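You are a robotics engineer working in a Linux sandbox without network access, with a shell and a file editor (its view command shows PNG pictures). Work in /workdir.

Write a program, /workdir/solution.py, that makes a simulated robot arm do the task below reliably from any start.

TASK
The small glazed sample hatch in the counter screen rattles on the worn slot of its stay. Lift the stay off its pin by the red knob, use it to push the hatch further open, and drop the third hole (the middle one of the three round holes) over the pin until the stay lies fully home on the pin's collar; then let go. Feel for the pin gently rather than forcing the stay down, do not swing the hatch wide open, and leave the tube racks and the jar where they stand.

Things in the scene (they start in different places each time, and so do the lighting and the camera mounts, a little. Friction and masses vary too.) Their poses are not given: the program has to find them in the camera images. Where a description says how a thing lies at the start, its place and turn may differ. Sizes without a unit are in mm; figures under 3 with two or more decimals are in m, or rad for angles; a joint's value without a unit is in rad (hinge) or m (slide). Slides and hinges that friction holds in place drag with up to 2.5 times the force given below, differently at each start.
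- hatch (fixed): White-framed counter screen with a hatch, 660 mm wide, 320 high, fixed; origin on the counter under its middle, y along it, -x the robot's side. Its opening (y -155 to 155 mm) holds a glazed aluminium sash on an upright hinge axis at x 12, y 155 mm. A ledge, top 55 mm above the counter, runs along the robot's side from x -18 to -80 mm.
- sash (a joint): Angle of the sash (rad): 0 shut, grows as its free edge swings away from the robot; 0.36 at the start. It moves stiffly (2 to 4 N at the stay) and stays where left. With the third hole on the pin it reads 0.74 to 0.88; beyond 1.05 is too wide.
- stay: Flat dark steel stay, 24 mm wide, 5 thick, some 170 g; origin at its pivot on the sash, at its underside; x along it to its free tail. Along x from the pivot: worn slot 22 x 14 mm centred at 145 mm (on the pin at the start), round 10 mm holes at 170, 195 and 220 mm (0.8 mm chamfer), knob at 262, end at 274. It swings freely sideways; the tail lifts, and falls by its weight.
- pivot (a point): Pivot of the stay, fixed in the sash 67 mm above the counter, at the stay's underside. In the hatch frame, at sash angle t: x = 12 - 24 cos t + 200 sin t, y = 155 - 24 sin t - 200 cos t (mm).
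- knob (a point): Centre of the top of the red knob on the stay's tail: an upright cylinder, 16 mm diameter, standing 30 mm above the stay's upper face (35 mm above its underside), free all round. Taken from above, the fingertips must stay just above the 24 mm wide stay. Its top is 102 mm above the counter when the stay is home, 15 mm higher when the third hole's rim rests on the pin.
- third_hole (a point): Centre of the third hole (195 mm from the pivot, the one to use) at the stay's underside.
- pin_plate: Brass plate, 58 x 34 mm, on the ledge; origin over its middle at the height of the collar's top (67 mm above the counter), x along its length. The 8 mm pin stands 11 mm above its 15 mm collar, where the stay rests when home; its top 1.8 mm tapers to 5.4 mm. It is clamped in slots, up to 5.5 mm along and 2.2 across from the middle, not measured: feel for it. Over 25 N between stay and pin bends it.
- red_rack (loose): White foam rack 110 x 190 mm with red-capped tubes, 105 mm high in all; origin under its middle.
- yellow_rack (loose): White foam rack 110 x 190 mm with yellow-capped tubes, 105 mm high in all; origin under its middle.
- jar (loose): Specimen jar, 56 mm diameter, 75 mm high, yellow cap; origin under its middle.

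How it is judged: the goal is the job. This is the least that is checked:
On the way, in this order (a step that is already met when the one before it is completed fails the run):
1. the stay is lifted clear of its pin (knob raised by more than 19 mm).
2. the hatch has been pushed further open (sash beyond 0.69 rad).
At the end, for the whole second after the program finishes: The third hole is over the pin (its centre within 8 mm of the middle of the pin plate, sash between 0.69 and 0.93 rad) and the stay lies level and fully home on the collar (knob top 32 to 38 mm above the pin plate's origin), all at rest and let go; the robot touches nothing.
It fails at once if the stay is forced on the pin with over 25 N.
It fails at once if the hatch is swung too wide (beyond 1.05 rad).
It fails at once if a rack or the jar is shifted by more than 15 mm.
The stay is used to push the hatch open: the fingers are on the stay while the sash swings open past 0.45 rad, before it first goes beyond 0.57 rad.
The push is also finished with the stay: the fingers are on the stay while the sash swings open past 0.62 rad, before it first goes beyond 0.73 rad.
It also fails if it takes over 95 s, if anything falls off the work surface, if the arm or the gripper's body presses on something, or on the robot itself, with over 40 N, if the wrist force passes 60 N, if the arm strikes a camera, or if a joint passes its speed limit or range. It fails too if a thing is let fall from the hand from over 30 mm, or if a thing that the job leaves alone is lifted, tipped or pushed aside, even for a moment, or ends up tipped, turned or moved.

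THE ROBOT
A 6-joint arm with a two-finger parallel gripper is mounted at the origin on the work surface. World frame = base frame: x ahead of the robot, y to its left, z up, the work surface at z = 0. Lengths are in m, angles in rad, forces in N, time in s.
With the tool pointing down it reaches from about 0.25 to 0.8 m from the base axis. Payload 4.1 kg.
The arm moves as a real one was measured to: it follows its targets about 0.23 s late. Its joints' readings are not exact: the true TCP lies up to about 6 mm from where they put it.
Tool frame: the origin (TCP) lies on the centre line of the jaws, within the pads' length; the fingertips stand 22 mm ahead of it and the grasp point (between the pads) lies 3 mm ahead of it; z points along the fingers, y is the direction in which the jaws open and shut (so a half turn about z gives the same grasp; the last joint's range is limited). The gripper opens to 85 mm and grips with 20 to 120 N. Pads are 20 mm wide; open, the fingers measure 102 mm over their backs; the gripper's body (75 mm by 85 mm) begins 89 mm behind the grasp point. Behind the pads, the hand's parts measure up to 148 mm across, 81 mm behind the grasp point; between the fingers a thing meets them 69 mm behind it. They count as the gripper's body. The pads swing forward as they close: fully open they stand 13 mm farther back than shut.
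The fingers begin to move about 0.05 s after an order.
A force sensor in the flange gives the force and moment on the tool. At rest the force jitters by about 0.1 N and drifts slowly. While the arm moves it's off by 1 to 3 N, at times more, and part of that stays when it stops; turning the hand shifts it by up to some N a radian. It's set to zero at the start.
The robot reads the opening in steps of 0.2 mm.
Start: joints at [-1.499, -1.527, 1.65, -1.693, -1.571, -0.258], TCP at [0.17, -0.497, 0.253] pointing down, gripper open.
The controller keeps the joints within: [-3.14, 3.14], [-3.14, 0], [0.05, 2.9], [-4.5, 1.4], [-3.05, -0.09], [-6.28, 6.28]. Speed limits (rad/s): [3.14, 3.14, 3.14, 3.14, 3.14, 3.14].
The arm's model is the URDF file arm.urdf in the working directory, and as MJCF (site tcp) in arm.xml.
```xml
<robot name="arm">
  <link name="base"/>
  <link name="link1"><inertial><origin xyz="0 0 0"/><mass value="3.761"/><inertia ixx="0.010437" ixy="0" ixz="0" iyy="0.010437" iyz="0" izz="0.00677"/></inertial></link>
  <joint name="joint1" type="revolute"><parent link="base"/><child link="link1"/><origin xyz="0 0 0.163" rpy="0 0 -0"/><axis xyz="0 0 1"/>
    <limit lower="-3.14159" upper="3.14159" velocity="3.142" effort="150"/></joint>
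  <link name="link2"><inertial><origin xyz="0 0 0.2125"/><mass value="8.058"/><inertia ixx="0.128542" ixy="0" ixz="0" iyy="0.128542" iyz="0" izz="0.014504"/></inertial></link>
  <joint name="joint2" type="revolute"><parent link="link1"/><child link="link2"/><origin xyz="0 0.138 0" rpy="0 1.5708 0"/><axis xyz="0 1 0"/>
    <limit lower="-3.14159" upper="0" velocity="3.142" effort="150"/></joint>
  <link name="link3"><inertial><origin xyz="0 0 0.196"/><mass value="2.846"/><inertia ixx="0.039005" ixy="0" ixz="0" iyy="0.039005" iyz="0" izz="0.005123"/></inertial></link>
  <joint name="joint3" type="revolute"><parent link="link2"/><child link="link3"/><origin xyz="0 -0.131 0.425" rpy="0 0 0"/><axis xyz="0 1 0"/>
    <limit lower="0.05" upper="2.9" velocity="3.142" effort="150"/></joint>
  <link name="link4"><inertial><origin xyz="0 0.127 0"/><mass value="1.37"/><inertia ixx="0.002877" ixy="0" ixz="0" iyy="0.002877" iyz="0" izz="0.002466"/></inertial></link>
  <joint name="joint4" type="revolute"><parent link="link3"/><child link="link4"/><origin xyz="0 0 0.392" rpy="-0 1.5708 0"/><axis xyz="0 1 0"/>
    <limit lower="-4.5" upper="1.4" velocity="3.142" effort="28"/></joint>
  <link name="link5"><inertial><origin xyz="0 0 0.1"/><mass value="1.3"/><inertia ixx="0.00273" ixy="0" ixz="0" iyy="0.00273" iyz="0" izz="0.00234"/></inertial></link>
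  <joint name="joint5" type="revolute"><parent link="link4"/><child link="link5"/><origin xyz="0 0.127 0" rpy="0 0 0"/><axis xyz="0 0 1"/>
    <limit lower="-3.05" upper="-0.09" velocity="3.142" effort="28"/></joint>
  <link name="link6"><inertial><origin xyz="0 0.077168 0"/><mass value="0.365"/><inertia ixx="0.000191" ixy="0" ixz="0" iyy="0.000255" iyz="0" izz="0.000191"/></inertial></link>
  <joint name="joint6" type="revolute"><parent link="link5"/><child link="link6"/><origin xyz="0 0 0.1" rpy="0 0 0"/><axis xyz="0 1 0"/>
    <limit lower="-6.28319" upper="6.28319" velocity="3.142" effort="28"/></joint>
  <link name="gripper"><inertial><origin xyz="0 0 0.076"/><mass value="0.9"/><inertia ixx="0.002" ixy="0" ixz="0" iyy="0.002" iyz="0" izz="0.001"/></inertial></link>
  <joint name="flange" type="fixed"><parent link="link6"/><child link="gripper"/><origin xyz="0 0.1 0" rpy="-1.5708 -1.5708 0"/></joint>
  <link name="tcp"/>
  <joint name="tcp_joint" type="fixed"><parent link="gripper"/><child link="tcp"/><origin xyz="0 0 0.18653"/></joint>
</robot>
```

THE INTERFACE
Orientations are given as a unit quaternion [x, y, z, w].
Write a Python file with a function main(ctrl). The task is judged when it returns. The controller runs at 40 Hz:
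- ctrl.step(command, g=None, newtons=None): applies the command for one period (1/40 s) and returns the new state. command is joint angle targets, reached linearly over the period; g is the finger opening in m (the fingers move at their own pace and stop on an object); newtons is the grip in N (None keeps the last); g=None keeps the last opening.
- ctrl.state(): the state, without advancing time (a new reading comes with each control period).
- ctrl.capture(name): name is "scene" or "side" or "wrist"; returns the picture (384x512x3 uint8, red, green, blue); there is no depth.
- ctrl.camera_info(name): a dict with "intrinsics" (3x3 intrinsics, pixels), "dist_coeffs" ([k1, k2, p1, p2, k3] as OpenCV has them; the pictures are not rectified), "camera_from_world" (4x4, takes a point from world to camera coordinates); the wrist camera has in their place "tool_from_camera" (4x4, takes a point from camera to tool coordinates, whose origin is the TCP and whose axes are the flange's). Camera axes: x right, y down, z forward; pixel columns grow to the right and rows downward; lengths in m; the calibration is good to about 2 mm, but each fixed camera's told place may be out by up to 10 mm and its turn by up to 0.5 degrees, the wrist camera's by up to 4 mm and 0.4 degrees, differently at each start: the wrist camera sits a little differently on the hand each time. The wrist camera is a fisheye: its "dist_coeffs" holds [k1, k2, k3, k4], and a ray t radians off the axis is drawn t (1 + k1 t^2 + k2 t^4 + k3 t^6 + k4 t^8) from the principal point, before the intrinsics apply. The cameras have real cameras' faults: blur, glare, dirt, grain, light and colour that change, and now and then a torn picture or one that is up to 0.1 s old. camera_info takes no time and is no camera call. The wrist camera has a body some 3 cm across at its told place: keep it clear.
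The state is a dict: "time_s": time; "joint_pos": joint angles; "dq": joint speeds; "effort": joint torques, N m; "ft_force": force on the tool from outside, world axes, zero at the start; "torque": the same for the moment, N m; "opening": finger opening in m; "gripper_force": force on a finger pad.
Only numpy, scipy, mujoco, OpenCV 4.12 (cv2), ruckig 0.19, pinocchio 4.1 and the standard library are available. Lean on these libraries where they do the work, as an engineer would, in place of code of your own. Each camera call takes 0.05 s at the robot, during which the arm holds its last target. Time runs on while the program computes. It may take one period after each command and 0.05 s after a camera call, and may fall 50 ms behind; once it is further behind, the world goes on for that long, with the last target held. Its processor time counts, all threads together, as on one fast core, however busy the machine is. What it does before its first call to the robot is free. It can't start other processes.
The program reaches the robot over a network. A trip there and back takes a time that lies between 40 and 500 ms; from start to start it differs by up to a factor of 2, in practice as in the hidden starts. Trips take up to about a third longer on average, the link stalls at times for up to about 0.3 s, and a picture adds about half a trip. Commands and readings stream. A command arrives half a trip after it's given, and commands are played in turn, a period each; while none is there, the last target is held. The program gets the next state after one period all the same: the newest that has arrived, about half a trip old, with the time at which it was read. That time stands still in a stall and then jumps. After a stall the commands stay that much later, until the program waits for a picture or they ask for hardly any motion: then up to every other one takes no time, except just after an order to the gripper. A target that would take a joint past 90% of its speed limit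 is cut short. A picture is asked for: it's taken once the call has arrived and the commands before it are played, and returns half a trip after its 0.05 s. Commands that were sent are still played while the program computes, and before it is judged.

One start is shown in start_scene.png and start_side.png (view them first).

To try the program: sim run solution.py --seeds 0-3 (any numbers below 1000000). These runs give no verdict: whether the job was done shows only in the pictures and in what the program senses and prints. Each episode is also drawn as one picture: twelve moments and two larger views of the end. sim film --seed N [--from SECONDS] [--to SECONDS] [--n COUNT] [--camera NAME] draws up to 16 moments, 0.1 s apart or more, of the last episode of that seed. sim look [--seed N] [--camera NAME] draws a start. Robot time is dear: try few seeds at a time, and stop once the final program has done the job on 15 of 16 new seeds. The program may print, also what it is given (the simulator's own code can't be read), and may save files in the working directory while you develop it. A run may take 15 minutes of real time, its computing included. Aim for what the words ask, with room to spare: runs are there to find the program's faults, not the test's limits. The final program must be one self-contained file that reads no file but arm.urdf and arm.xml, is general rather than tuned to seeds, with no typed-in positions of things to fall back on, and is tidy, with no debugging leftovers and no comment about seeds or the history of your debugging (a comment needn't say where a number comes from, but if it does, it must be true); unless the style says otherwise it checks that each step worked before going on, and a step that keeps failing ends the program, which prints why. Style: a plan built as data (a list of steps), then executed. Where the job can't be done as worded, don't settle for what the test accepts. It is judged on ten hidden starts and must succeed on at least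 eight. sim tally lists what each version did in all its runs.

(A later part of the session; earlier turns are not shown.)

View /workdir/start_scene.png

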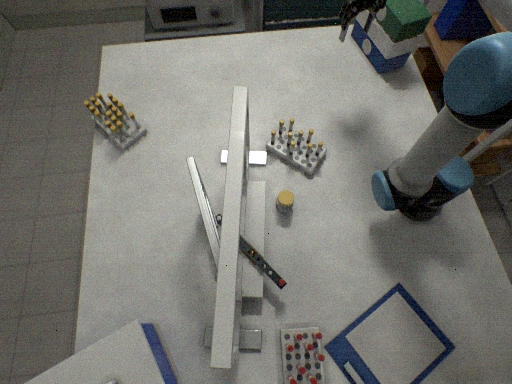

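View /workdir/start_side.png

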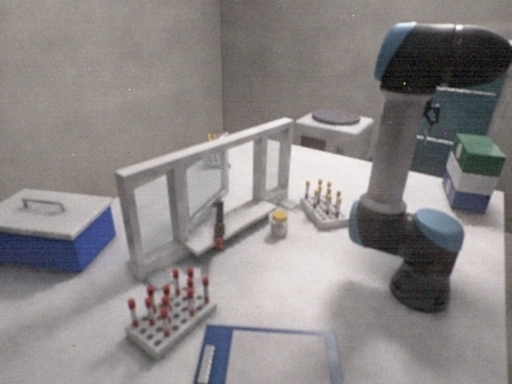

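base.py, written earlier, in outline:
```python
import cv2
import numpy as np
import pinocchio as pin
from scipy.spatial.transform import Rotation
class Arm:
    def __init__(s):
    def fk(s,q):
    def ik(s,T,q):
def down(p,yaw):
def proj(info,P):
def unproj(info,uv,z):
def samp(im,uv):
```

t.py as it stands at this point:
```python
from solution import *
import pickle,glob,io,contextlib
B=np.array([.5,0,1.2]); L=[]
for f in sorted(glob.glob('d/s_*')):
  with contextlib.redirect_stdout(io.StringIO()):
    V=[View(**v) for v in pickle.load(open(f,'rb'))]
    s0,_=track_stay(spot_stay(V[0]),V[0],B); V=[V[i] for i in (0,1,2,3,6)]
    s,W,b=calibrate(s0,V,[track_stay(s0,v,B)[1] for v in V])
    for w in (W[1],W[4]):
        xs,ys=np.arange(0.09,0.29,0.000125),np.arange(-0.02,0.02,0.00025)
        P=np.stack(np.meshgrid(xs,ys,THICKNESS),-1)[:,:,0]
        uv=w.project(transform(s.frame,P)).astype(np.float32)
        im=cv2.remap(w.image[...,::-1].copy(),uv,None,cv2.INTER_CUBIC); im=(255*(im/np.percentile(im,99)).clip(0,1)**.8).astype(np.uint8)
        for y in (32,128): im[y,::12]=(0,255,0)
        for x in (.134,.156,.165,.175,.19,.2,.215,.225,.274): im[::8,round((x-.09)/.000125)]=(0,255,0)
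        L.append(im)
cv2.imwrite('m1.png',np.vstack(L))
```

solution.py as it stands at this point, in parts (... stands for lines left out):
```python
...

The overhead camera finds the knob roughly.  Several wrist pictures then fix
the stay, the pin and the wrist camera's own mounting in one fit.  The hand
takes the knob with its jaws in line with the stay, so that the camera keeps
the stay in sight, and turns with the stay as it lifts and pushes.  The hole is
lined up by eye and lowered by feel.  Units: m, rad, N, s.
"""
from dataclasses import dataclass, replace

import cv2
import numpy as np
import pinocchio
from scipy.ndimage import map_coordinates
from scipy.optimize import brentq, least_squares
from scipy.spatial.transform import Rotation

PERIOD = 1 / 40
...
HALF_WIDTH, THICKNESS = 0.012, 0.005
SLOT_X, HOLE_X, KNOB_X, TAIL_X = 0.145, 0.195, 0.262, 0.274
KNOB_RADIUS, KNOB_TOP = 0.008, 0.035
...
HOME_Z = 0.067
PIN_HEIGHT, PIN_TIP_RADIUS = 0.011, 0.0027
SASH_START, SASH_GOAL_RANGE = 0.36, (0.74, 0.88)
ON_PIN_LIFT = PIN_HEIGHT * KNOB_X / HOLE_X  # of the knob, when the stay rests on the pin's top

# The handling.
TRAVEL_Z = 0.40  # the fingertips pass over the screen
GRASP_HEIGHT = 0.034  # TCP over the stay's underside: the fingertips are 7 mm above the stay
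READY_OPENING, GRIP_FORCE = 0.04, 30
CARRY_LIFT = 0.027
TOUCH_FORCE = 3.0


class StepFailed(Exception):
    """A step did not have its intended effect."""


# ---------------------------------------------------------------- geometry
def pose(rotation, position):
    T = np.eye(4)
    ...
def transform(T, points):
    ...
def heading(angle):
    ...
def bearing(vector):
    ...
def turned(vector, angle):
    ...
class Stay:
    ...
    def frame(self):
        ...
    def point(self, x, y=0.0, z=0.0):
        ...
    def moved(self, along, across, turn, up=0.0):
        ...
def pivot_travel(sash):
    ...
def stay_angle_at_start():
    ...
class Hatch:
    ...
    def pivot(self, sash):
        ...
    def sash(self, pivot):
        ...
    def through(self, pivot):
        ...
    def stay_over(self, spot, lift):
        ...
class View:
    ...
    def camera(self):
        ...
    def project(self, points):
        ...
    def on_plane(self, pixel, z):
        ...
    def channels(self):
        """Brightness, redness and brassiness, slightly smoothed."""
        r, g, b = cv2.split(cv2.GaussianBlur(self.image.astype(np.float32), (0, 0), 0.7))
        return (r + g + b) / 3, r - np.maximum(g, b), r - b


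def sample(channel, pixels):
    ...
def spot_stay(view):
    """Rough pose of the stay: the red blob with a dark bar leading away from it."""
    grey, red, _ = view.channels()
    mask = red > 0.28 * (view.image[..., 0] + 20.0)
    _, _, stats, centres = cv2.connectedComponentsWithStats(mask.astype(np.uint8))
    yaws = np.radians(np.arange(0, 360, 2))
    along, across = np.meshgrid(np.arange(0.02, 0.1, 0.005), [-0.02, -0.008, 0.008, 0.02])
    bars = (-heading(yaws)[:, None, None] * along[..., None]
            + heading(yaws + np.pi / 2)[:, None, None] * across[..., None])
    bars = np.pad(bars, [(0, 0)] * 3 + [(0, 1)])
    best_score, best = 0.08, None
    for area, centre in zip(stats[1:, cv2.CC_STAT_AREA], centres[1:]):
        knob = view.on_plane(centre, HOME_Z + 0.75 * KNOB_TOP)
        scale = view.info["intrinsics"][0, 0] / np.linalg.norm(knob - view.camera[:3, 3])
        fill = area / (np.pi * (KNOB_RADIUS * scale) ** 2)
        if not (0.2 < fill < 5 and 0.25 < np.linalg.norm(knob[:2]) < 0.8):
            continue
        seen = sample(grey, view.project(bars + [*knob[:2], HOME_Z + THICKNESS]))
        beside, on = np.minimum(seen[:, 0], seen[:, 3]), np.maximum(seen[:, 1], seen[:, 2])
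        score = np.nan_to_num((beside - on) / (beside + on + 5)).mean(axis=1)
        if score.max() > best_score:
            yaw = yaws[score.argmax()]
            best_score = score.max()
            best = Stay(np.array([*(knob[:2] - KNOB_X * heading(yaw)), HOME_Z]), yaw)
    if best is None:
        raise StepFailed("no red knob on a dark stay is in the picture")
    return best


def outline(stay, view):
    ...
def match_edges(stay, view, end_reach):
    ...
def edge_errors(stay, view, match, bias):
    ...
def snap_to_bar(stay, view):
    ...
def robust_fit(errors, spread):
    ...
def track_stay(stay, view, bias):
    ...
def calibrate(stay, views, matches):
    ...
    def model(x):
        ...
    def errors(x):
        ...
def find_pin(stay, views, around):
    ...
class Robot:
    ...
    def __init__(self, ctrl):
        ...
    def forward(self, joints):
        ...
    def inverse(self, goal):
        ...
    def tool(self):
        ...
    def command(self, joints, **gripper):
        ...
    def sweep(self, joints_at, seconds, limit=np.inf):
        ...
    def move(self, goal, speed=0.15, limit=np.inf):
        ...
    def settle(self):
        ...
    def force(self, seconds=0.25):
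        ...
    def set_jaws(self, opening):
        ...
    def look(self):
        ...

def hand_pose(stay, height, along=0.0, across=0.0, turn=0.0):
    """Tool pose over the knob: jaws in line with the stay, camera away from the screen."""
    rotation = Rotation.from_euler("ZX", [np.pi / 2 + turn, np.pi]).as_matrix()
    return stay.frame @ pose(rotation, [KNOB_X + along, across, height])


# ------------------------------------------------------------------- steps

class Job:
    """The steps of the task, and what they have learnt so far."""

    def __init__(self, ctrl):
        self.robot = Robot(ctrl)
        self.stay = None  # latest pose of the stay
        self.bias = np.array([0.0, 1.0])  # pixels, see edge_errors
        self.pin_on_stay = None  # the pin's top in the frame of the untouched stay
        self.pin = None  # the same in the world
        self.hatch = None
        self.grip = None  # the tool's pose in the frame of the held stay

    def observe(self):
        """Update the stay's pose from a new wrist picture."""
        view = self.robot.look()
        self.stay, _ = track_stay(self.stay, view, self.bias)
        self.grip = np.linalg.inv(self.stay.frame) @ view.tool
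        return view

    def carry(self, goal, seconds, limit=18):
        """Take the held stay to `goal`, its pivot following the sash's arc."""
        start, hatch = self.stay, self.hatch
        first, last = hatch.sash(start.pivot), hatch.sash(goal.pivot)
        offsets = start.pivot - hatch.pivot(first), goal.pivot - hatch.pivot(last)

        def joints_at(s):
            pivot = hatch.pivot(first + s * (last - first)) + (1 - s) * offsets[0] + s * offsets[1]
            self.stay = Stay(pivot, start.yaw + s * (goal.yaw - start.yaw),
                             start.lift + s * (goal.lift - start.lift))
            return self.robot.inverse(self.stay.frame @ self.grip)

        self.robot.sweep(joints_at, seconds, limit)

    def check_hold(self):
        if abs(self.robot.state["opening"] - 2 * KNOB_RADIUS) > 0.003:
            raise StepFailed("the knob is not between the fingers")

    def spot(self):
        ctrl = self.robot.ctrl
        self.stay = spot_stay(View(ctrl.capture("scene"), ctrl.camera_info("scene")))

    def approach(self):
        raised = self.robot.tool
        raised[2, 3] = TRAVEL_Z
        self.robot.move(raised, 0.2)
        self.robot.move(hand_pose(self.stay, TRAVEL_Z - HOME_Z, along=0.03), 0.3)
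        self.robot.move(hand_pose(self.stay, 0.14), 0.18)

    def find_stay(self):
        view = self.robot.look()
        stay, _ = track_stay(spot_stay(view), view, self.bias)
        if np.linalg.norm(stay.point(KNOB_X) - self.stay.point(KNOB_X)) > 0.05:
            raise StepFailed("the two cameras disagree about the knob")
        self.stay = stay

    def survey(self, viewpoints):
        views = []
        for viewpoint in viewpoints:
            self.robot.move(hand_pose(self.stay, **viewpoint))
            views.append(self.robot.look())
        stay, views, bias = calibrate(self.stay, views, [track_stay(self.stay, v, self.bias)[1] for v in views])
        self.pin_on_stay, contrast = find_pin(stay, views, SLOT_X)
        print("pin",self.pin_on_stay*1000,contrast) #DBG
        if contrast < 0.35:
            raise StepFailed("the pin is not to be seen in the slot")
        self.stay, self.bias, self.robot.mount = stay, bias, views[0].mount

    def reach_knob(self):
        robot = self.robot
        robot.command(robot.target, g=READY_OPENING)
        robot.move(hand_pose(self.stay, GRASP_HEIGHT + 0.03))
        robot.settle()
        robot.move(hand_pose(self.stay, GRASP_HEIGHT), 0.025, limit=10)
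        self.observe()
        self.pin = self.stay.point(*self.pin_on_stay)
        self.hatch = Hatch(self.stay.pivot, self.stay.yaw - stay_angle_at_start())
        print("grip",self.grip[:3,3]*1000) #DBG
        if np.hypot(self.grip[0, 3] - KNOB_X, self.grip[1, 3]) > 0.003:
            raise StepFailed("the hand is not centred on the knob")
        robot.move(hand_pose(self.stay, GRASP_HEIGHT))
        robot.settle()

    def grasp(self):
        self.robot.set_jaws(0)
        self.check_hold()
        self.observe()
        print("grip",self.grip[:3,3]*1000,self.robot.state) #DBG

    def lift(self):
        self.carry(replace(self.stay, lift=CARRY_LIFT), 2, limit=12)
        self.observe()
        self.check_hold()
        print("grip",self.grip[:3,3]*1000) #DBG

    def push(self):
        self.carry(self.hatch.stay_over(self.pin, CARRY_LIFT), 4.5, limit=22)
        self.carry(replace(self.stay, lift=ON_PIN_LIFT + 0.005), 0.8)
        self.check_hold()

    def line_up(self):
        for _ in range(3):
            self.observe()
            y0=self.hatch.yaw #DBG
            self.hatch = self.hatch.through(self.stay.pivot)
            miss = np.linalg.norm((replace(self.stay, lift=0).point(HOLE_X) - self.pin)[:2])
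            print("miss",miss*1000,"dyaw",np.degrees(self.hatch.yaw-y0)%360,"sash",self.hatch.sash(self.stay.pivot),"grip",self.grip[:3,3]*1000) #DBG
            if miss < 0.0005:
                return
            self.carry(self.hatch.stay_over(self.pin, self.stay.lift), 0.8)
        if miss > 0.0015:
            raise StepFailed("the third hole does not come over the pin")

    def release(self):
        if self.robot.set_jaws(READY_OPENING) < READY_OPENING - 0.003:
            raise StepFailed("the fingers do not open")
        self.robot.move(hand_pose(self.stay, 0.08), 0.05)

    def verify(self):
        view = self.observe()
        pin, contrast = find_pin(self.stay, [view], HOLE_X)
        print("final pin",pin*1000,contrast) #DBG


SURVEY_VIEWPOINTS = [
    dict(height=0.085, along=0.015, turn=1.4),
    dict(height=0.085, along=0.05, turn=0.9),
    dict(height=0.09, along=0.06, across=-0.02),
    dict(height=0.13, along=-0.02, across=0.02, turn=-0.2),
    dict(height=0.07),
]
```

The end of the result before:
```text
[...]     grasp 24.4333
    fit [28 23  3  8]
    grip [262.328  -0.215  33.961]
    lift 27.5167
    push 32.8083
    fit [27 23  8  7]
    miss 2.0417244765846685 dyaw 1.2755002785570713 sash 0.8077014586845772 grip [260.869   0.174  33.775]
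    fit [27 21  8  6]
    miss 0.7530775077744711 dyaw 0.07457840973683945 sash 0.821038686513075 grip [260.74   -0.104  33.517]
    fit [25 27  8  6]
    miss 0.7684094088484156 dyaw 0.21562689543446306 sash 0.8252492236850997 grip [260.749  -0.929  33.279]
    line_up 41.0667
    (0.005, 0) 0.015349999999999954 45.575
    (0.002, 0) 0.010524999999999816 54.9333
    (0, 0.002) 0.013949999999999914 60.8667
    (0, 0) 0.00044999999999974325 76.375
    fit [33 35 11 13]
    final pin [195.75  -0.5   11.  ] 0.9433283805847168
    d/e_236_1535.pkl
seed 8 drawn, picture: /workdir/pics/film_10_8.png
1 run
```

```bash
cd /workdir; cat > plot.py <<'E'
import sys,pickle,numpy as np,cv2
from base import Arm
A=Arm(); r=pickle.load(open(sys.argv[1],'rb')); L=r['log']
t=np.array([s['time_s'] for _,s in L]); t0,t1=float(sys.argv[2]),float(sys.argv[3])
T=np.array([A.fk(s['joint_pos']) for _,s in L]); C=np.array([A.fk(q) for q,_ in L])
F=np.einsum('nij,ni->nj',T[:,:3,:3],np.array([s['ft_force'] for _,s in L])); M=np.einsum('nij,ni->nj',T[:,:3,:3],np.array([s['torque'] for _,s in L]))
m=(t>t0)&(t<t1); W=1800; im=np.full((1200,W,3),255,np.uint8); X=lambda t:((t-t0)/(t1-t0)*(W-60)+60).astype(int)
def panel(y0,h,S,step):
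    lo,hi=S[m].min(),S[m].max(); Y=lambda v:(y0+h-10-(v-lo)/(hi-lo)*(h-20)).astype(int)
    for g in np.arange(np.ceil(lo/step)*step,hi,step):
        y=int(Y(g)); cv2.line(im,(60,y),(W,y),(225,)*3); cv2.putText(im,f"{g:.4g}"[:5],(0,y+4),0,.4,(0,0,0))
    for i,c in zip(range(S.shape[1]),((0,0,255),(0,160,0),(255,0,0))): cv2.polylines(im,[np.c_[X(t[m]),Y(S[m,i])].astype(np.int32)],False,c)
panel(0,550,F-F[m][0],1); panel(550,250,M-M[m][0],.5); panel(800,300,np.c_[C[:,2,3],T[:,2,3]]*1000,2); panel(1100,80,np.array([[s['opening']*1000] for _,s in L]).clip(0,18),2)
for n,i in r['marks']:
    if i<len(t) and m[i]: x=int(X(t[i])); cv2.line(im,(x,0),(x,1200),(180,180,180)); cv2.putText(im,n,(x,12),0,.45,(0,0,0))
for g in np.arange(np.ceil(t0),t1,2): cv2.putText(im,f"{g:.0f}",(int(X(g)),1195),0,.4,(0,0,0))
cv2.imwrite('m1.png',im)
E
python3 plot.py d/e_236_1535.pkl 21 80
```

View /workdir/m1.png

View /workdir/pics/film_10_8.png

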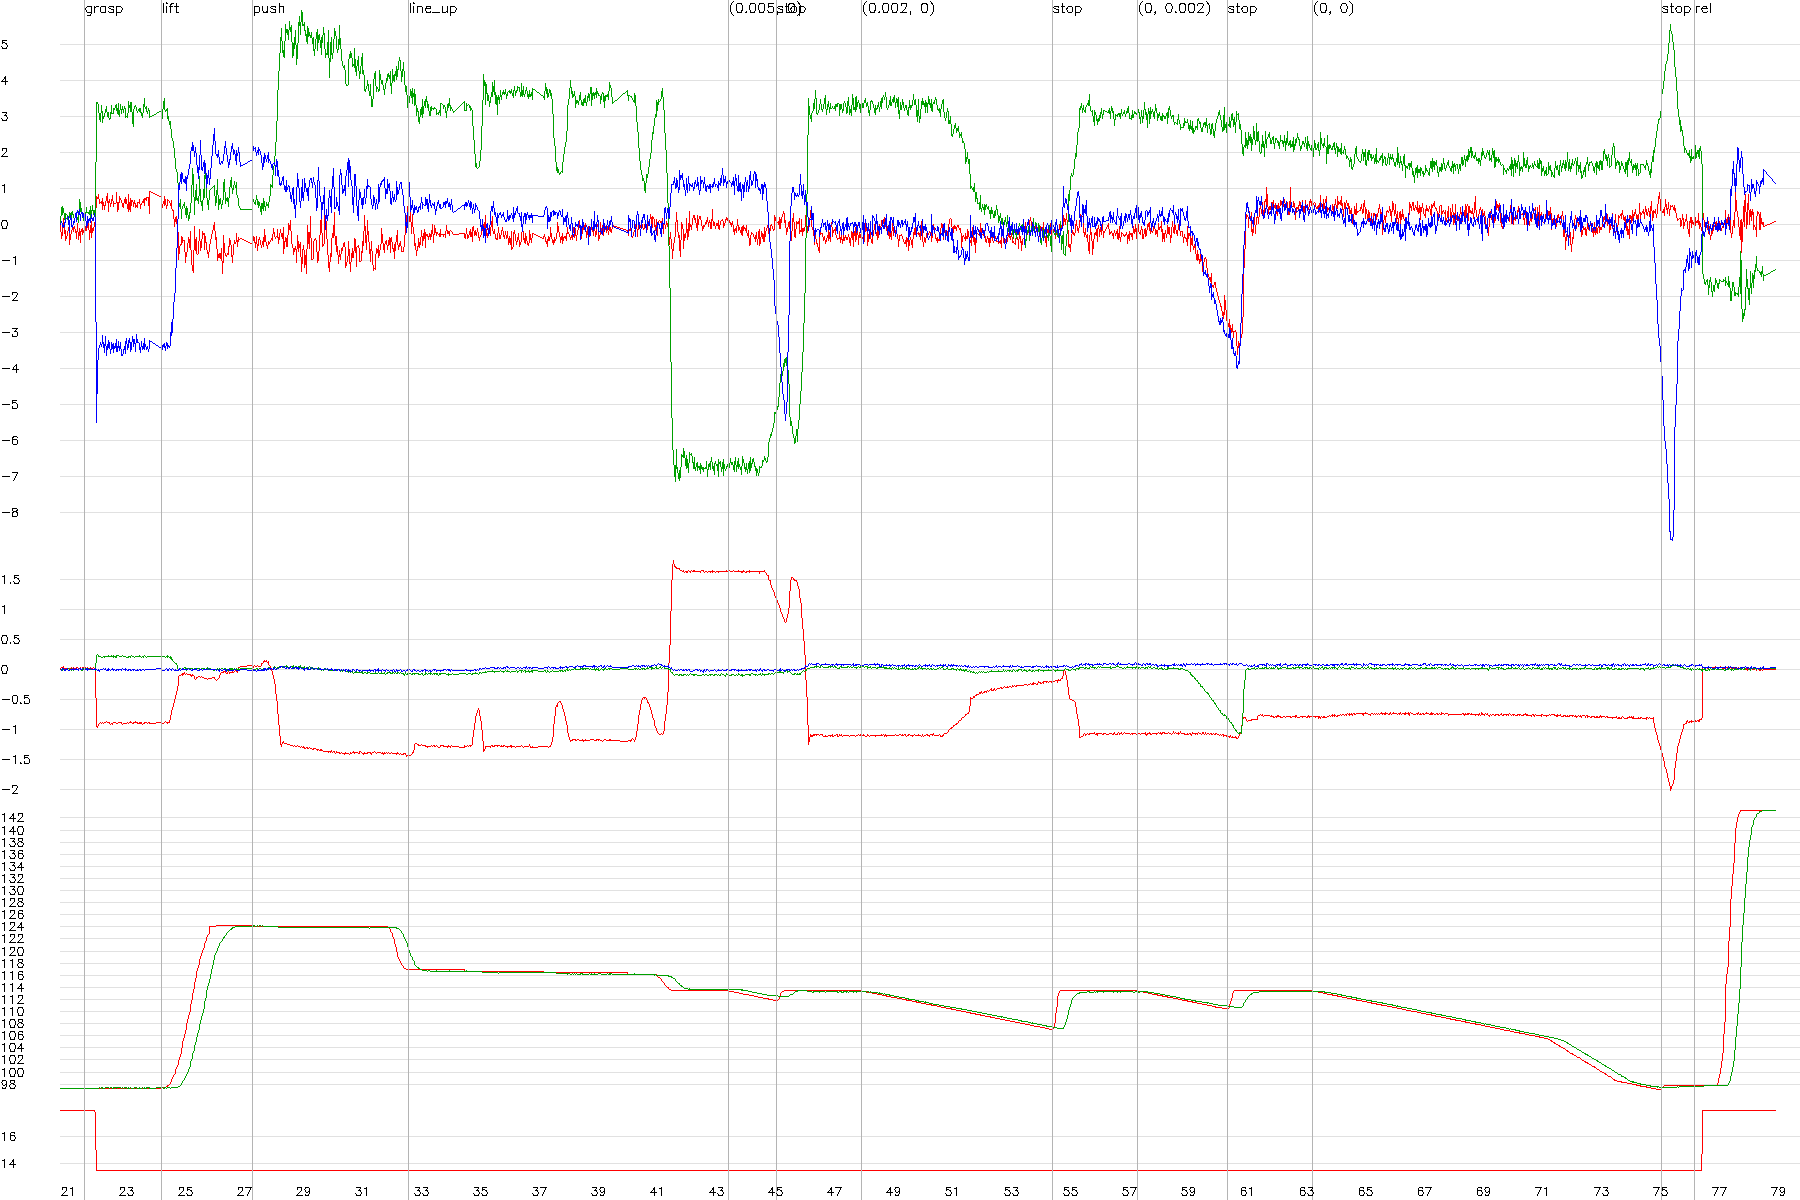

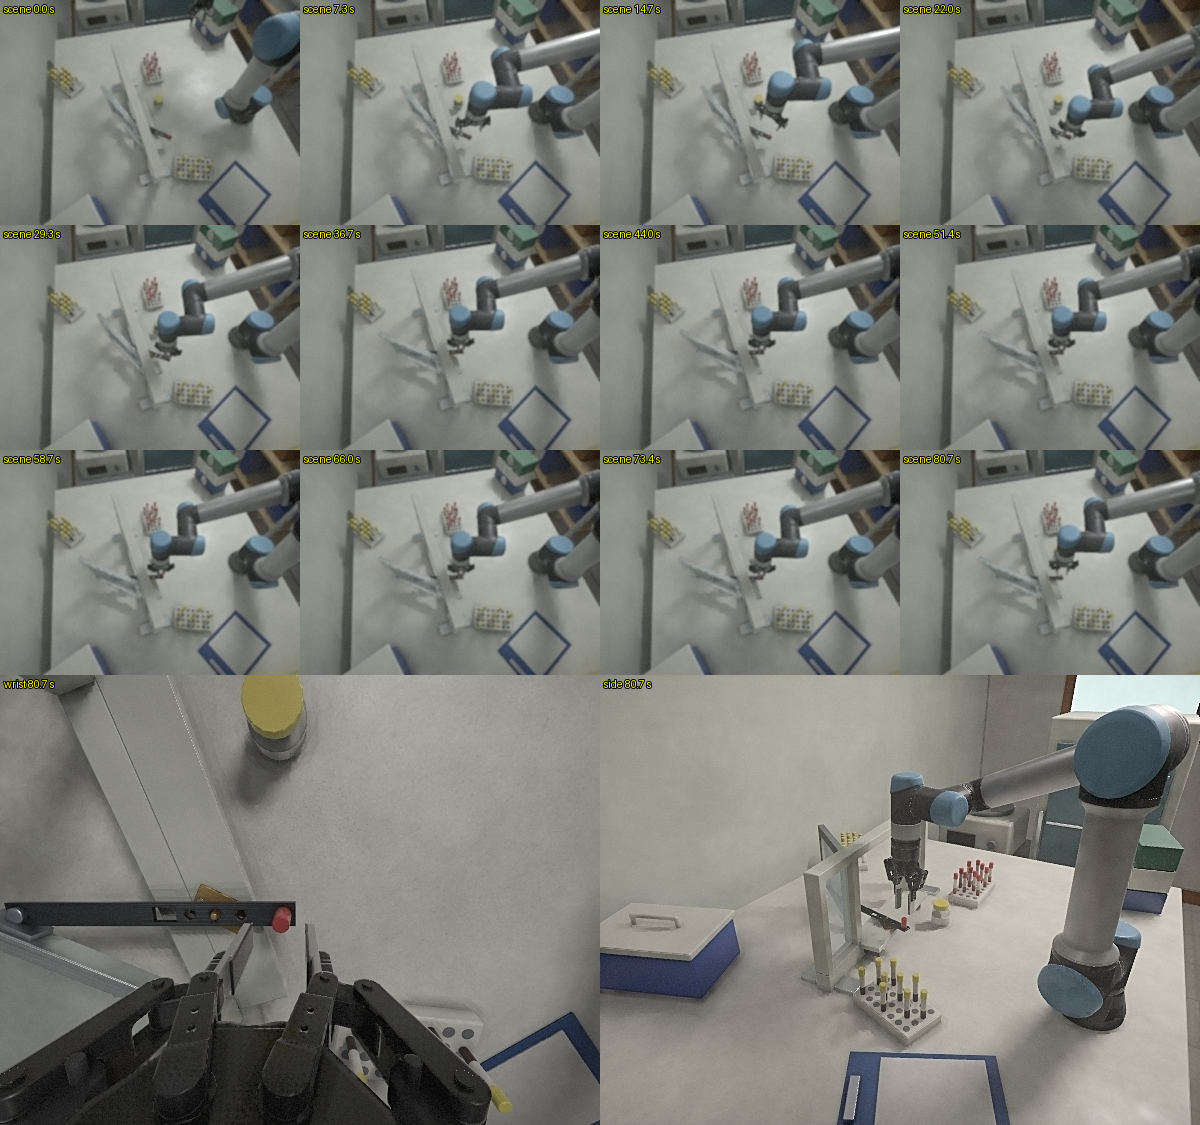

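```bash
cd /workdir; python3 - <<'E'
s=open('solution.py').read()
s=s.replace('''CARRY_LIFT = 0.027
TOUCH_FORCE = 3.0
''','''CARRY_LIFT, HOVER_LIFT = 0.027, ON_PIN_LIFT + 0.0035
THREADED_LIFT = 0.0105  # below this the pin's taper is through the hole's chamfer
HOME_TOLERANCE = 0.002
FEEL_SPEED, SLIDE_SPEED = 0.001, 0.0025
TOUCH_FORCE, SIDE_FORCE = 2.5, 4.0
''')
s=s.replace("r - np.maximum(g, b), r - b","r - g - np.abs(g - b), r - b")
s=s.replace("mask = red > 0.28 *","mask = red > 0.2 *")
s=s.replace('''        score = np.nan_to_num((beside - on) / (beside + on + 5)).mean(axis=1)
''','''        score = np.nan_to_num((beside - on) / (beside + on + 5)).mean(axis=1)
        score[heading(yaws) @ knob[:2] > 0] = 0  # the tail is on the robot's side
''')
a=s.index('# ------------------------------------------------------------------- steps')
s=s[:a]+'''# ------------------------------------------------------------------- steps

class Job:
    """The steps of the task, and what they have learnt so far."""

    def __init__(self, ctrl):
        self.robot = Robot(ctrl)
        self.stay = None  # the stay's present pose
        self.bias = np.array([0.0, 1.0])  # pixels, see edge_errors
        self.sightings = []  # wrist views of the untouched stay, with their matched edges
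        self.pin_on_stay = None  # the pin's top in the frame of the untouched stay
        self.pin = None  # the same in the world
        self.hatch = None
        self.grip = None  # the tool's target in the frame of the held stay

    def sight(self, tolerance):
        """A wrist view, the stay fitted to it within `tolerance` of where expected, its edges."""
        for _ in range(3):
            view = self.robot.look()
            try:
                stay, match = track_stay(self.stay, view, self.bias)
            except StepFailed as failure:
                reason = str(failure)
                continue
            surprise = np.linalg.norm(stay.point(HOLE_X) - self.stay.point(HOLE_X))
            print("surprise",surprise*1000) #DBG
            if surprise < tolerance:
                return view, stay, match
            reason = f"the stay is {surprise * 1000:.1f} mm from where it should be"
        raise StepFailed(reason)

    def observe(self, tolerance):
        """Update the stay's pose, and the hand's hold on it, from a new picture."""
        view, self.stay, _ = self.sight(tolerance)
        self.note_grip()
        return view

    def note_grip(self):
        self.grip = np.linalg.inv(self.stay.frame) @ self.robot.forward(self.robot.target)

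    def check_hold(self):
        if not 0.010 < self.robot.state["opening"] < 0.019:
            raise StepFailed("the knob is not between the fingers")

    def joints_for(self, stay):
        """Joint angles that hold the stay in a pose, which becomes its present pose."""
        self.stay = stay
        return self.robot.inverse(stay.frame @ self.grip)

    def carry(self, goal, seconds, limit=28):
        """Take the held stay to `goal`, its pivot following the sash's arc."""
        start, hatch = self.stay, self.hatch
        first, last = hatch.sash(start.pivot), hatch.sash(goal.pivot)
        off_arc = start.pivot - hatch.pivot(first), goal.pivot - hatch.pivot(last)

        def joints_at(s):
            pivot = hatch.pivot(first + s * (last - first)) + (1 - s) * off_arc[0] + s * off_arc[1]
            return self.joints_for(Stay(pivot, start.yaw + s * (goal.yaw - start.yaw),
                                        start.lift + s * (goal.lift - start.lift)))

        self.robot.sweep(joints_at, seconds, limit)

    def spot(self, cameras):
        """Find the knob roughly, with the first fixed camera that shows it."""
        ctrl = self.robot.ctrl
        for name in cameras:
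            try:
                self.stay = spot_stay(View(ctrl.capture(name), ctrl.camera_info(name)))
                return
            except StepFailed as failure:
                reason = str(failure)
        raise StepFailed(reason)

    def approach(self):
        raised = self.robot.tool
        raised[2, 3] = TRAVEL_Z
        self.robot.move(raised, 0.2)
        self.robot.move(hand_pose(self.stay, TRAVEL_Z - HOME_Z, along=0.03), 0.3)
        self.robot.move(hand_pose(self.stay, 0.14), 0.18)
        self.robot.settle()

    def find_stay(self):
        view = self.robot.look()
        stay, match = track_stay(spot_stay(view), view, self.bias)
        if np.linalg.norm(stay.point(KNOB_X) - self.stay.point(KNOB_X)) > 0.06:
            raise StepFailed("the fixed camera and the wrist camera disagree about the knob")
        self.stay, self.sightings = stay, [(view, match)]

    def survey(self, viewpoints):
        """Fix the stay, the pin and the camera's mounting from several viewpoints."""
        missed = 0
        for viewpoint in viewpoints:
            self.robot.move(hand_pose(self.stay, **viewpoint))
            try:
                view, _, match = self.sight(0.02)
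                self.sightings.append((view, match))
            except StepFailed:
                missed += 1
                if missed > 1:
                    raise
        stay, views, bias = calibrate(self.stay, *zip(*self.sightings))
        self.pin_on_stay, contrast = find_pin(stay, views, SLOT_X)
        print("pin",self.pin_on_stay*1000,contrast) #DBG
        if contrast < PIN_CONTRAST:
            raise StepFailed("the pin is not to be seen in the slot")
        self.stay, self.bias, self.robot.mount = stay, bias, views[0].mount

    def grasp(self):
        robot = self.robot
        robot.set_jaws(READY_OPENING)
        robot.move(hand_pose(self.stay, GRASP_HEIGHT + 0.03))
        robot.settle()
        robot.move(hand_pose(self.stay, GRASP_HEIGHT), 0.025, limit=10)
        self.observe(0.003)
        self.pin = self.stay.point(*self.pin_on_stay)
        self.hatch = Hatch(self.stay.pivot, self.stay.yaw - stay_angle_at_start())
        robot.move(hand_pose(self.stay, GRASP_HEIGHT))
        robot.settle()
        robot.set_jaws(0)
        self.check_hold()
        self.note_grip()

    def lift(self):
        self.carry(replace(self.stay, lift=CARRY_LIFT), 2, limit=15)
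        self.observe(0.003)  # seen from the side, a stay left behind would be 8 mm off
        self.check_hold()

    def push(self):
        self.carry(self.hatch.stay_over(self.pin, CARRY_LIFT), 4.5, limit=22)
        self.observe(0.009)
        self.check_hold()
        self.hatch = self.hatch.through(self.stay.pivot)

    def line_up(self, offset=(0, 0)):
        """Bring the hole just over the pin, or `offset` along and across the stay from it."""
        aim = self.pin + [*turned(offset, self.stay.yaw), 0]
        for _ in range(3):
            goal = self.hatch.stay_over(aim, HOVER_LIFT)
            if (goal.pivot - self.stay.pivot)[:2] @ heading(goal.yaw) > 0.0006:
                # The fingers flex under the sash's drag: always arrive pushing.
                self.carry(self.hatch.stay_over(aim + [*0.008 * heading(goal.yaw), 0], HOVER_LIFT), 0.7)
            self.carry(goal, 0.9)
            self.observe(0.006)
            self.hatch = self.hatch.through(self.stay.pivot)
            miss = np.linalg.norm((replace(self.stay, lift=0).point(HOLE_X) - aim)[:2])
            print("miss",miss*1000,"sash",self.hatch.sash(self.stay.pivot),"grip",self.grip[:3,3]*1000) #DBG
            if miss < 0.0006:
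                return
        if miss > 0.002:
            raise StepFailed("the third hole does not come over the pin")

    def feel_down(self):
        """Lower the stay until it touches, and ease off; returns the touch's force and lift."""
        robot = self.robot
        robot.settle()
        rest, load = robot.force(), np.zeros(3)
        while load[2] < TOUCH_FORCE and np.linalg.norm(load[:2]) < SIDE_FORCE:
            if self.stay.lift < -2 * HOME_TOLERANCE:
                raise StepFailed("the stay went down without meeting the collar")
            sliding = 1.5 * HOME_TOLERANCE < self.stay.lift < THREADED_LIFT
            drop = PERIOD * (SLIDE_SPEED if sliding else FEEL_SPEED)
            robot.command(self.joints_for(replace(self.stay, lift=self.stay.lift - drop)))
            load += 0.5 * (robot.state["ft_force"] - rest - load)
        # The readings trail the commands: go back to the height at which the touch was read.
        overrun = robot.tool[2, 3] - robot.forward(robot.target)[2, 3]
        robot.command(self.joints_for(replace(self.stay, lift=self.stay.lift + overrun)))
        print("touch",load,self.stay.lift*1000,overrun*1000,robot.state["time_s"]) #DBG
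        return load, self.stay.lift

    def lower(self, search):
        """Feel the hole down over the pin: yield to its taper, try elsewhere if on its top."""
        offsets = list(search)
        for _ in range(len(search) + 4):
            load, lift = self.feel_down()
            self.check_hold()
            if lift < HOME_TOLERANCE:
                self.robot.settle()
                return
            sideways = np.linalg.norm(load[:2])
            if sideways > 0.7 * load[2]:
                hole = replace(self.stay, lift=0).point(HOLE_X)
                self.carry(self.hatch.stay_over(hole + 0.0008 * load / sideways, lift + 0.0007), 0.3)
            elif offsets:
                self.carry(replace(self.stay, lift=HOVER_LIFT), 0.3 + (HOVER_LIFT - lift) / 0.015)
                self.line_up(offsets.pop(0))
            else:
                break
        raise StepFailed("the third hole does not go down over the pin")

    def release(self):
        if self.robot.set_jaws(READY_OPENING) < READY_OPENING - 0.003:
            raise StepFailed("the fingers do not open")
        self.stay = replace(self.stay, lift=0)
        self.robot.move(hand_pose(self.stay, 0.08), 0.05)

    def verify(self):
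        view = self.observe(0.003)
        pin, contrast = find_pin(self.stay, [view], HOLE_X)
        print("final pin",pin*1000,contrast) #DBG
        if contrast < PIN_CONTRAST or np.hypot(pin[0] - HOLE_X, pin[1]) > 0.003:
            raise StepFailed("the pin is not to be seen in the third hole")


# -------------------------------------------------------------------- plan

@dataclass(frozen=True)
class Step:
    name: str
    action: Callable
    arguments: tuple = ()
    attempts: int = 1


SURVEY_VIEWPOINTS = [
    dict(height=0.085, along=0.015, turn=1.4),
    dict(height=0.085, along=0.05, turn=0.9),
    dict(height=0.09, along=0.06, across=-0.02),
    dict(height=0.07),
]
# Where else to try for the pin, along and across the stay.
SEARCH_OFFSETS = [(0.002, 0), (-0.0025, 0), (0, 0.003), (0, -0.003), (0.0045, 0)]

PLAN = [
    Step("spot the knob", Job.spot, (("scene", "scene", "side"),), attempts=2),
    Step("move over the knob", Job.approach),
    Step("find the stay from close by", Job.find_stay, attempts=4),
    Step("survey the stay and the pin", Job.survey, (SURVEY_VIEWPOINTS,), attempts=2),
    Step("take the knob", Job.grasp, attempts=2),
    Step("lift the stay off the pin", Job.lift),
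    Step("push the hatch open", Job.push),
    Step("line the third hole up with the pin", Job.line_up, attempts=2),
    Step("lower the stay onto the collar", Job.lower, (SEARCH_OFFSETS,)),
    Step("let go", Job.release, attempts=2),
    Step("see that the pin is in the third hole", Job.verify, attempts=2),
]


def main(ctrl):
    job = Job(ctrl)
    for step in PLAN:
        for attempt in range(1, step.attempts + 1):
            try:
                step.action(job, *step.arguments)
                break
            except StepFailed as failure:
                print(f"{step.name}, attempt {attempt}: {failure}")
        else:
            print(f"Stopped: could not {step.name}.")
            return
        print(step.name,job.robot.state["time_s"]) #DBG
    print("Done: the stay lies home with its third hole on the pin.")
'''
s=s.replace("from dataclasses import dataclass, replace\n","from dataclasses import dataclass, replace\nfrom typing import Callable\n")
s=s.replace("TOUCH_FORCE, SIDE_FORCE = 2.5, 4.0\n","TOUCH_FORCE, SIDE_FORCE = 2.5, 4.0\nPIN_CONTRAST = 0.35  # the least find_pin score that counts as seeing the pin\n")
open('dev.py','w').write(s)
E
cat > mk.sh <<'E'
grep -v '#DBG' dev.py > solution.py
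cat dev.py harness.py > run_dev.py
cat >> run_dev.py <<'X'
_main=main
def main(ctrl):
    np.set_printoptions(precision=2,suppress=True,linewidth=200)
    c=Rec(ctrl)
    try: _main(c)
    finally: c.save("r")
X
E
sh mk.sh
for s in $(seq 19 42); do sim look --seed $s --camera scene >/dev/null; done; ls pics | wc -l
cat > t.py <<'E'
from solution import *
import pickle,glob,os
I=pickle.load(open('d/v_471_80.pkl','rb'))['info']
src=open('solution.py').read()
src=src.replace("        if score.max() > best_score:","        ALL.append((round(float(score.max()),2),round(fill,1),centre))\n        if score.max() > best_score:")
ALL=[]; exec(src)
L=[]
for n,ids in (('scene',list(range(1,12,2))+list(range(15,51))),('side',range(2,13,2))):
  for i in ids:
    im=cv2.imread(f'pics/look_{i}.png'); ALL.clear()
    try: s=spot_stay(View(im[...,::-1].copy(),I[n]))
    except StepFailed: print(i,'none'); s=None
    ALL.sort(key=lambda a:-a[0]); print(n,i,[a[:2] for a in ALL[:2]],s and round(np.degrees(s.yaw)))
    c=ALL[0][2]; L.append(cv2.resize(cv2.getRectSubPix(im,(80,80),tuple(c)),None,fx=2,fy=2))
cv2.imwrite('m1.png',np.vstack([np.hstack(L[i:i+8]) for i in range(0,48,8)]))
for f in sorted(glob.glob('d/s_*')):
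    V=[View(**v) for v in pickle.load(open(f,'rb'))]; ALL.clear(); s=spot_stay(V[0]); print(sorted([a[:2] for a in ALL])[::-1][:2], np.degrees(track_stay(s,V[0],[0,1])[0].yaw-s.yaw))
E
python3 t.py
```

View /workdir/m1.png

```text
59
scene 1 [(0.39, np.float64(1.9)), (0.05, np.float64(1.7))] 146
scene 3 [(0.34, np.float64(1.5)), (0.06, np.float64(0.4))] 128
scene 5 [(0.27, np.float64(2.2)), (0.02, np.float64(1.4))] 136
scene 7 [(0.35, np.float64(2.1)), (0.08, np.float64(3.2))] 130
scene 9 [(0.58, np.float64(2.4)), (0.01, np.float64(1.3))] 126
scene 11 [(0.31, np.float64(2.4)), (0.06, np.float64(0.7))] 132
scene 15 [(0.52, np.float64(2.4)), (0.08, np.float64(0.3))] 126
scene 16 [(0.31, np.float64(2.0)), (0.11, np.float64(0.2))] 148
scene 17 [(0.44, np.float64(2.3)), (0.09, np.float64(0.9))] 138
scene 18 [(0.32, np.float64(1.8)), (0.02, np.float64(1.6))] 126
scene 19 [(0.37, np.float64(2.1)), (0.04, np.float64(1.0))] 126
scene 20 [(0.23, np.float64(1.3)), (0.07, np.float64(0.4))] 144
scene 21 [(0.32, np.float64(2.3)), (0.01, np.float64(1.8))] 150
scene 22 [(0.39, np.float64(2.4)), (0.03, np.float64(1.5))] 140
scene 23 [(0.38, np.float64(2.0)), (0.02, np.float64(3.3))] 122
scene 24 [(0.16, np.float64(1.6)), (0.02, np.float64(1.2))] 136
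scene 25 [(0.46, np.float64(2.4)), (0.02, np.float64(1.6))] 134
scene 26 [(0.32, np.float64(2.4)), (0.02, np.float64(1.1))] 128
scene 27 [(0.22, np.float64(1.6)), (0.16, np.float64(0.2))] 132
scene 28 [(0.28, np.float64(1.9)), (0.11, np.float64(1.6))] 134
scene 29 [(0.3, np.float64(1.4)), (0.05, np.float64(1.5))] 138
scene 30 [(0.37, np.float64(2.0)), (0.02, np.float64(1.5))] 138
scene 31 [(0.35, np.float64(1.4)), (0.04, np.float64(0.9))] 128
scene 32 [(0.37, np.float64(2.4)), (0.11, np.float64(0.4))] 122
scene 33 [(0.21, np.float64(1.7)), (0.09, np.float64(0.5))] 132
scene 34 [(0.4, np.float64(1.8)), (0.03, np.float64(1.5))] 132
scene 35 [(0.31, np.float64(2.1)), (0.09, np.float64(0.3))] 132
scene 36 [(0.38, np.float64(2.1)), (0.07, np.float64(0.3))] 132
scene 37 [(0.23, np.float64(1.9)), (0.02, np.float64(1.6))] 132
scene 38 [(0.23, np.float64(1.8)), (0.03, np.float64(1.1))] 140
scene 39 [(0.39, np.float64(1.7)), (0.0, np.float64(1.3))] 132
scene 40 [(0.35, np.float64(2.4)), (0.04, np.float64(2.0))] 134
scene 41 [(0.34, np.float64(1.5)), (0.01, np.float64(0.3))] 132
scene 42 [(0.48, np.float64(2.3)), (0.05, np.float64(0.6))] 138
scene 43 [(0.27, np.float64(2.2)), (0.0, np.float64(1.1))] 146
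scene 44 [(0.36, np.float64(2.4)), (0.01, np.float64(1.2))] 136
scene 45 [(0.4, np.float64(2.3)), (0.05, np.float64(1.4))] 142
scene 46 [(0.3, np.float64(1.7)), (0.02, np.float64(1.1))] 140
scene 47 [(0.27, np.float64(2.0)), (0.04, np.float64(1.1))] 134
scene 48 [(0.31, np.float64(1.3)), (0.11, np.float64(0.8))] 130
scene 49 [(0.4, np.float64(2.1)), (0.01, np.float64(1.4))] 140
scene 50 [(0.31, np.float64(2.4)), (0.06, np.float64(0.7))] 132
side 2 [(0.15, np.float64(1.8)), (0.02, np.float64(0.8))] 144
side 4 [(0.1, np.float64(2.3)), (0.02, np.float64(0.9))] 124
side 6 [(0.14, np.float64(1.2))] 136
side 8 [(0.24, np.float64(2.7)), (0.18, np.float64(1.3))] 128
side 10 [(0.22, np.float64(3.7)), (0.06, np.float64(4.5))] 130
side 12 [(0.28, np.float64(2.8)), (0.09, np.float64(4.0))] 134
[(0.28, np.float64(1.4))] 0.7505810424807212
[(0.2, np.float64(0.9)), (0.0, np.float64(2.0))] 0.10957891770498747
[(0.18, np.float64(1.0))] 2.703626093251061
[(0.44, np.float64(1.5)), (0.16, np.float64(0.5))] -0.15703322167701636
[(0.29, np.float64(1.5))] -0.46950443930502594
```

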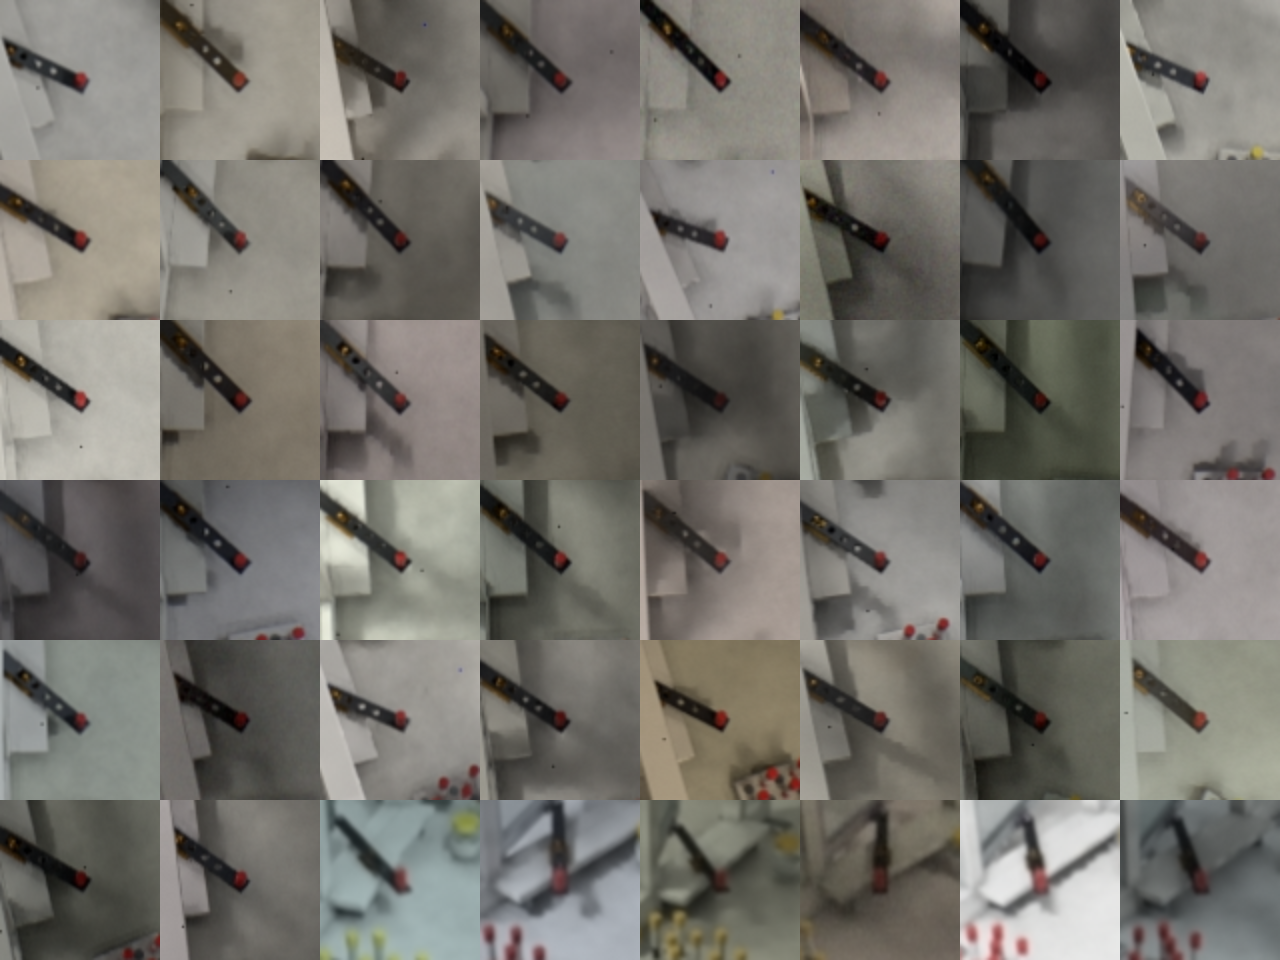

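```bash
cd /workdir; python3 - <<'E'
s=open('dev.py').read()
s=s.replace("score = np.nan_to_num((beside - on) / (beside + on + 5)).mean(axis=1)\n","score = np.nan_to_num((beside - on) / (beside + on + 5)).mean(axis=1) * min(1, fill)\n")
open('dev.py','w').write(s)
E
sh mk.sh; python3 t.py | grep -E "scene (27|28|48|24)|side|^\["; sim run run_dev.py --seeds 9-12
```

```text
scene 24 [(0.16, np.float64(1.6)), (0.02, np.float64(1.2))] 136
scene 27 [(0.22, np.float64(1.6)), (0.07, np.float64(0.8))] 132
scene 28 [(0.28, np.float64(1.9)), (0.11, np.float64(1.6))] 134
scene 48 [(0.31, np.float64(1.3)), (0.09, np.float64(0.8))] 130
side 2 [(0.15, np.float64(1.8)), (0.01, np.float64(0.8))] 144
side 4 [(0.1, np.float64(2.3)), (0.02, np.float64(0.9))] 124
side 6 [(0.14, np.float64(1.2))] 136
side 8 [(0.24, np.float64(2.7)), (0.18, np.float64(1.3))] 128
side 10 [(0.22, np.float64(3.7)), (0.06, np.float64(4.5))] 130
side 12 [(0.28, np.float64(2.8)), (0.09, np.float64(4.0))] 134
[(0.28, np.float64(1.4))] 0.7505810424807212
[(0.18, np.float64(0.9)), (0.0, np.float64(2.0))] 0.10957891770498747
[(0.18, np.float64(1.0))] 2.703626093251061
[(0.44, np.float64(1.5)), (0.09, np.float64(0.5))] -0.15703322167701636
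[(0.29, np.float64(1.5))] -0.46950443930502594
seed 9: ran (67.67 s, 0.28 s of it while the program computed)
  peaks (forces smoothed over 0.04 s; joint_speed as a share of its limit): {'wrist_N': 10.69, 'joint_speed': 0.52}
  printed:
    spot the knob 0.0
    move over the knob 5.7833
    fit [35 30 11 13]
    find the stay from close by 6.2417
    fit [14 19  2 13]
    surprise 2.815854402029397
    fit [28 23 11 13]
    surprise 1.4446147292165357
    fit [26 26 11 13]
    surprise 1.5249454421286592
    fit [33 22 11 13]
    surprise 0.2556909265920242
    cal [ -2.2  -1.3  -7.8  -3.5  -1.5  -1.3  -1.1  -7.2  -1.9   9.7 -21.5 575.1] 0.981029810298103
    pin [149.   2.  11.] 0.8501538038253784
    survey the stay and the pin 15.7583
    fit [28 11 11 13]
    surprise 0.2580018821576087
    take the knob 22.0167
    fit [29 15  3  5]
    surprise 0.21665015802836504
    lift the stay off the pin 25.0583
    fit [28 18  9  3]
    surprise 2.587432573999806
    push the hatch open 31.5333
    fit [28 23  9  4]
    surprise 0.030494190928185963
    miss 0.030247904860997002 sash 0.7835084877949847 grip [259.58   0.38  34.25]
    line the third hole up with the pin 34.4
    touch [-0.98  0.64  2.69] 13.440853832284594 0.3863666527975651 41.45
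    fit [28 23  9  3]
    surprise 0.009242221701348901
    miss 0.008876485563632373 sash 0.7656283843263094 grip [259.58   0.34  34.25]
    touch [-0.69 -0.32  2.64] 0.006228080531178997 0.37674090104422575 61.6167
    lower the stay onto the collar 63.15
    let go 64.85
    fit [33 25 11 13]
    surprise 1.3788729859038305
    final pin [194.75  -0.75  11.  ] 0.9373397827148438
    see that the pin is in the third hole 66.0333
    Done: the stay lies home with its third hole on the pin.
    d/r_219_1398.pkl
seed 10: ran (43.53 s, 0.21 s of it while the program computed)
  peaks (forces smoothed over 0.04 s; joint_speed as a share of its limit): {'wrist_N': 6.73, 'joint_speed': 0.52}
  printed:
    spot the knob 0.0
    move over the knob 6.1083
    fit [35 35 11 13]
    find the stay from close by 6.6083
    fit [12 22  2 13]
    surprise 3.1802653287439258
    fit [29 25 11 13]
    surprise 3.093756439753838
    fit [27 26 11 13]
    surprise 2.072060303009142
    fit [34 33 11 13]
    surprise 0.7608008203943162
    cal [  2.6   0.8 -14.   -6.6   2.2  -2.7  -0.7  -2.4   1.5  14.4   7.1 715.5] 0.9849246231155779
    pin [147.5    1.75  11.  ] 0.7681830674409866
    survey the stay and the pin 16.225
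    fit [26 22 11 13]
    surprise 0.367785080544648
    take the knob 22.7333
    fit [27 21  0  7]
    surprise 2.292969009631271
    lift the stay off the pin 26.7917
    fit [27 25  1  6]
    surprise 0.7186789137855764
    push the hatch open 33.2917
    fit [27 25  0  6]
    surprise 0.030307595881982955
    miss 0.030310654076252712 sash 0.7712811873310818 grip [264.05   0.26  33.79]
    line the third hole up with the pin 36.1917
    touch [-0.72 -0.08  2.62] 15.191793817184344 0.3623066376972628 41.4333
    lower the stay onto the collar, attempt 1: the pin as found would need a sash angle of 0.68 rad
    Stopped: could not lower the stay onto the collar.
    d/r_368_1362.pkl
seed 11: ran (54.53 s, 0.21 s of it while the program computed)
  peaks (forces smoothed over 0.04 s; joint_speed as a share of its limit): {'wrist_N': 6.54, 'joint_speed': 0.53}
  printed:
    spot the knob 0.0
    move over the knob 6.275
    fit [35 35 11 13]
    find the stay from close by 6.675
    fit [12 21  2 13]
    surprise 3.2241766688161673
    fit [26 24 11 13]
    surprise 2.4522409669605723
    fit [27 26 11 13]
    surprise 1.7271623504857168
    fit [34 33 11 13]
    surprise 0.48832478861112427
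    cal [  -2.5    1.7   -9.9   -6.9   -0.1   -3.3   -0.7   -0.6   -6.8   11.  -341.3  466.6] 0.982051282051282
    pin [140.25  -1.5   11.  ] 0.9114400297403336
    survey the stay and the pin 15.475
    fit [29 12 11 13]
    surprise 0.37422686106457964
    take the knob 21.4667
    fit [24 24  2  8]
    surprise 0.6299472662855081
    lift the stay off the pin 25.3583
    fit [28 20  9  4]
    surprise 2.6455653804578394
    push the hatch open 31.7417
    fit [29 20  6  1]
    surprise 7.792254783880371
    fit [28 19  2  6]
    surprise 4.187310946320182
    miss 4.187307520693421 sash 0.8871229706331367 grip [263.62   0.32  33.97]
    fit [28 14  9  5]
    surprise 4.162821991796757
    miss 4.162839991431505 sash 0.8318335162823328 grip [259.47   0.56  34.26]
    fit [29 15  6  0]
    surprise 7.018802619031856
    fit [29 14  7  1]
    surprise 7.324659677202711
    fit [29 16  7  1]
    surprise 7.258788863711313
    line the third hole up with the pin, attempt 1: the stay is 7.3 mm from where it should be
    fit [29 14  6  1]
    surprise 7.130785993160333
    fit [29 15  6  1]
    surprise 7.693967378906703
    fit [29 15  6  0]
    surprise 7.090353117489409
    line the third hole up with the pin, attempt 2: the stay is 7.1 mm from where it should be
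    Stopped: could not line the third hole up with the pin.
    d/r_141_1416.pkl
seed 12: ran (58.03 s, 0.16 s of it while the program computed)
  peaks (forces smoothed over 0.04 s; joint_speed as a share of its limit): {'wrist_N': 11.71, 'joint_speed': 0.52}
  printed:
    spot the knob 0.0
    move over the knob 5.7167
    fit [35 35 11 13]
    find the stay from close by 6.1083
    fit [ 7 21  3 13]
    surprise 1.7935758085079765
    fit [27 24 11 13]
    surprise 1.1668508593479339
    fit [27 26 11 13]
    surprise 0.8009840763861866
    fit [33 32 11 13]
    surprise 0.2927479581256645
    cal [  0.4  -1.4  -7.6  -1.2   0.4   1.   -0.3  -1.   -0.4   8.3 -89.4 735.6] 0.9712793733681462
    pin [148.25   1.    11.  ] 0.9013034850358963
    survey the stay and the pin 14.9167
    fit [28 18 11 13]
    surprise 0.28210433243187244
    take the knob 20.5833
    fit [28 17  0  7]
    surprise 1.9460536174667362
    lift the stay off the pin 24.2417
    fit [27 18  0  7]
    surprise 1.3913505816160678
    push the hatch open 30.65
    fit [27 17  0  7]
    surprise 0.16685813148803946
    miss 0.16699707566602395 sash 0.7693749932962235 grip [263.16   0.21  33.88]
    line the third hole up with the pin 33.4417
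    touch [ 4.18 -0.55 -0.62] 12.80091419831969 0.4714270188326819 41.1917
    touch [ 0.34 -0.26  2.63] 0.38245545334909176 0.30654125502949103 52.2083
    lower the stay onto the collar 53.7333
    let go 55.4167
    fit [30 35 11 13]
    surprise 1.9568451389891526
    final pin [194.   0.  11.] 0.9842188358306885
    see that the pin is in the third hole 56.525
    Done: the stay lies home with its third hole on the pin.
    d/r_158_1542.pkl
seed 9 drawn, picture: /workdir/pics/film_14_9.png
seed 10 drawn, picture: /workdir/pics/film_14_10.png
seed 11 drawn, picture: /workdir/pics/film_14_11.png
seed 12 drawn, picture: /workdir/pics/film_14_12.png
4 run
```

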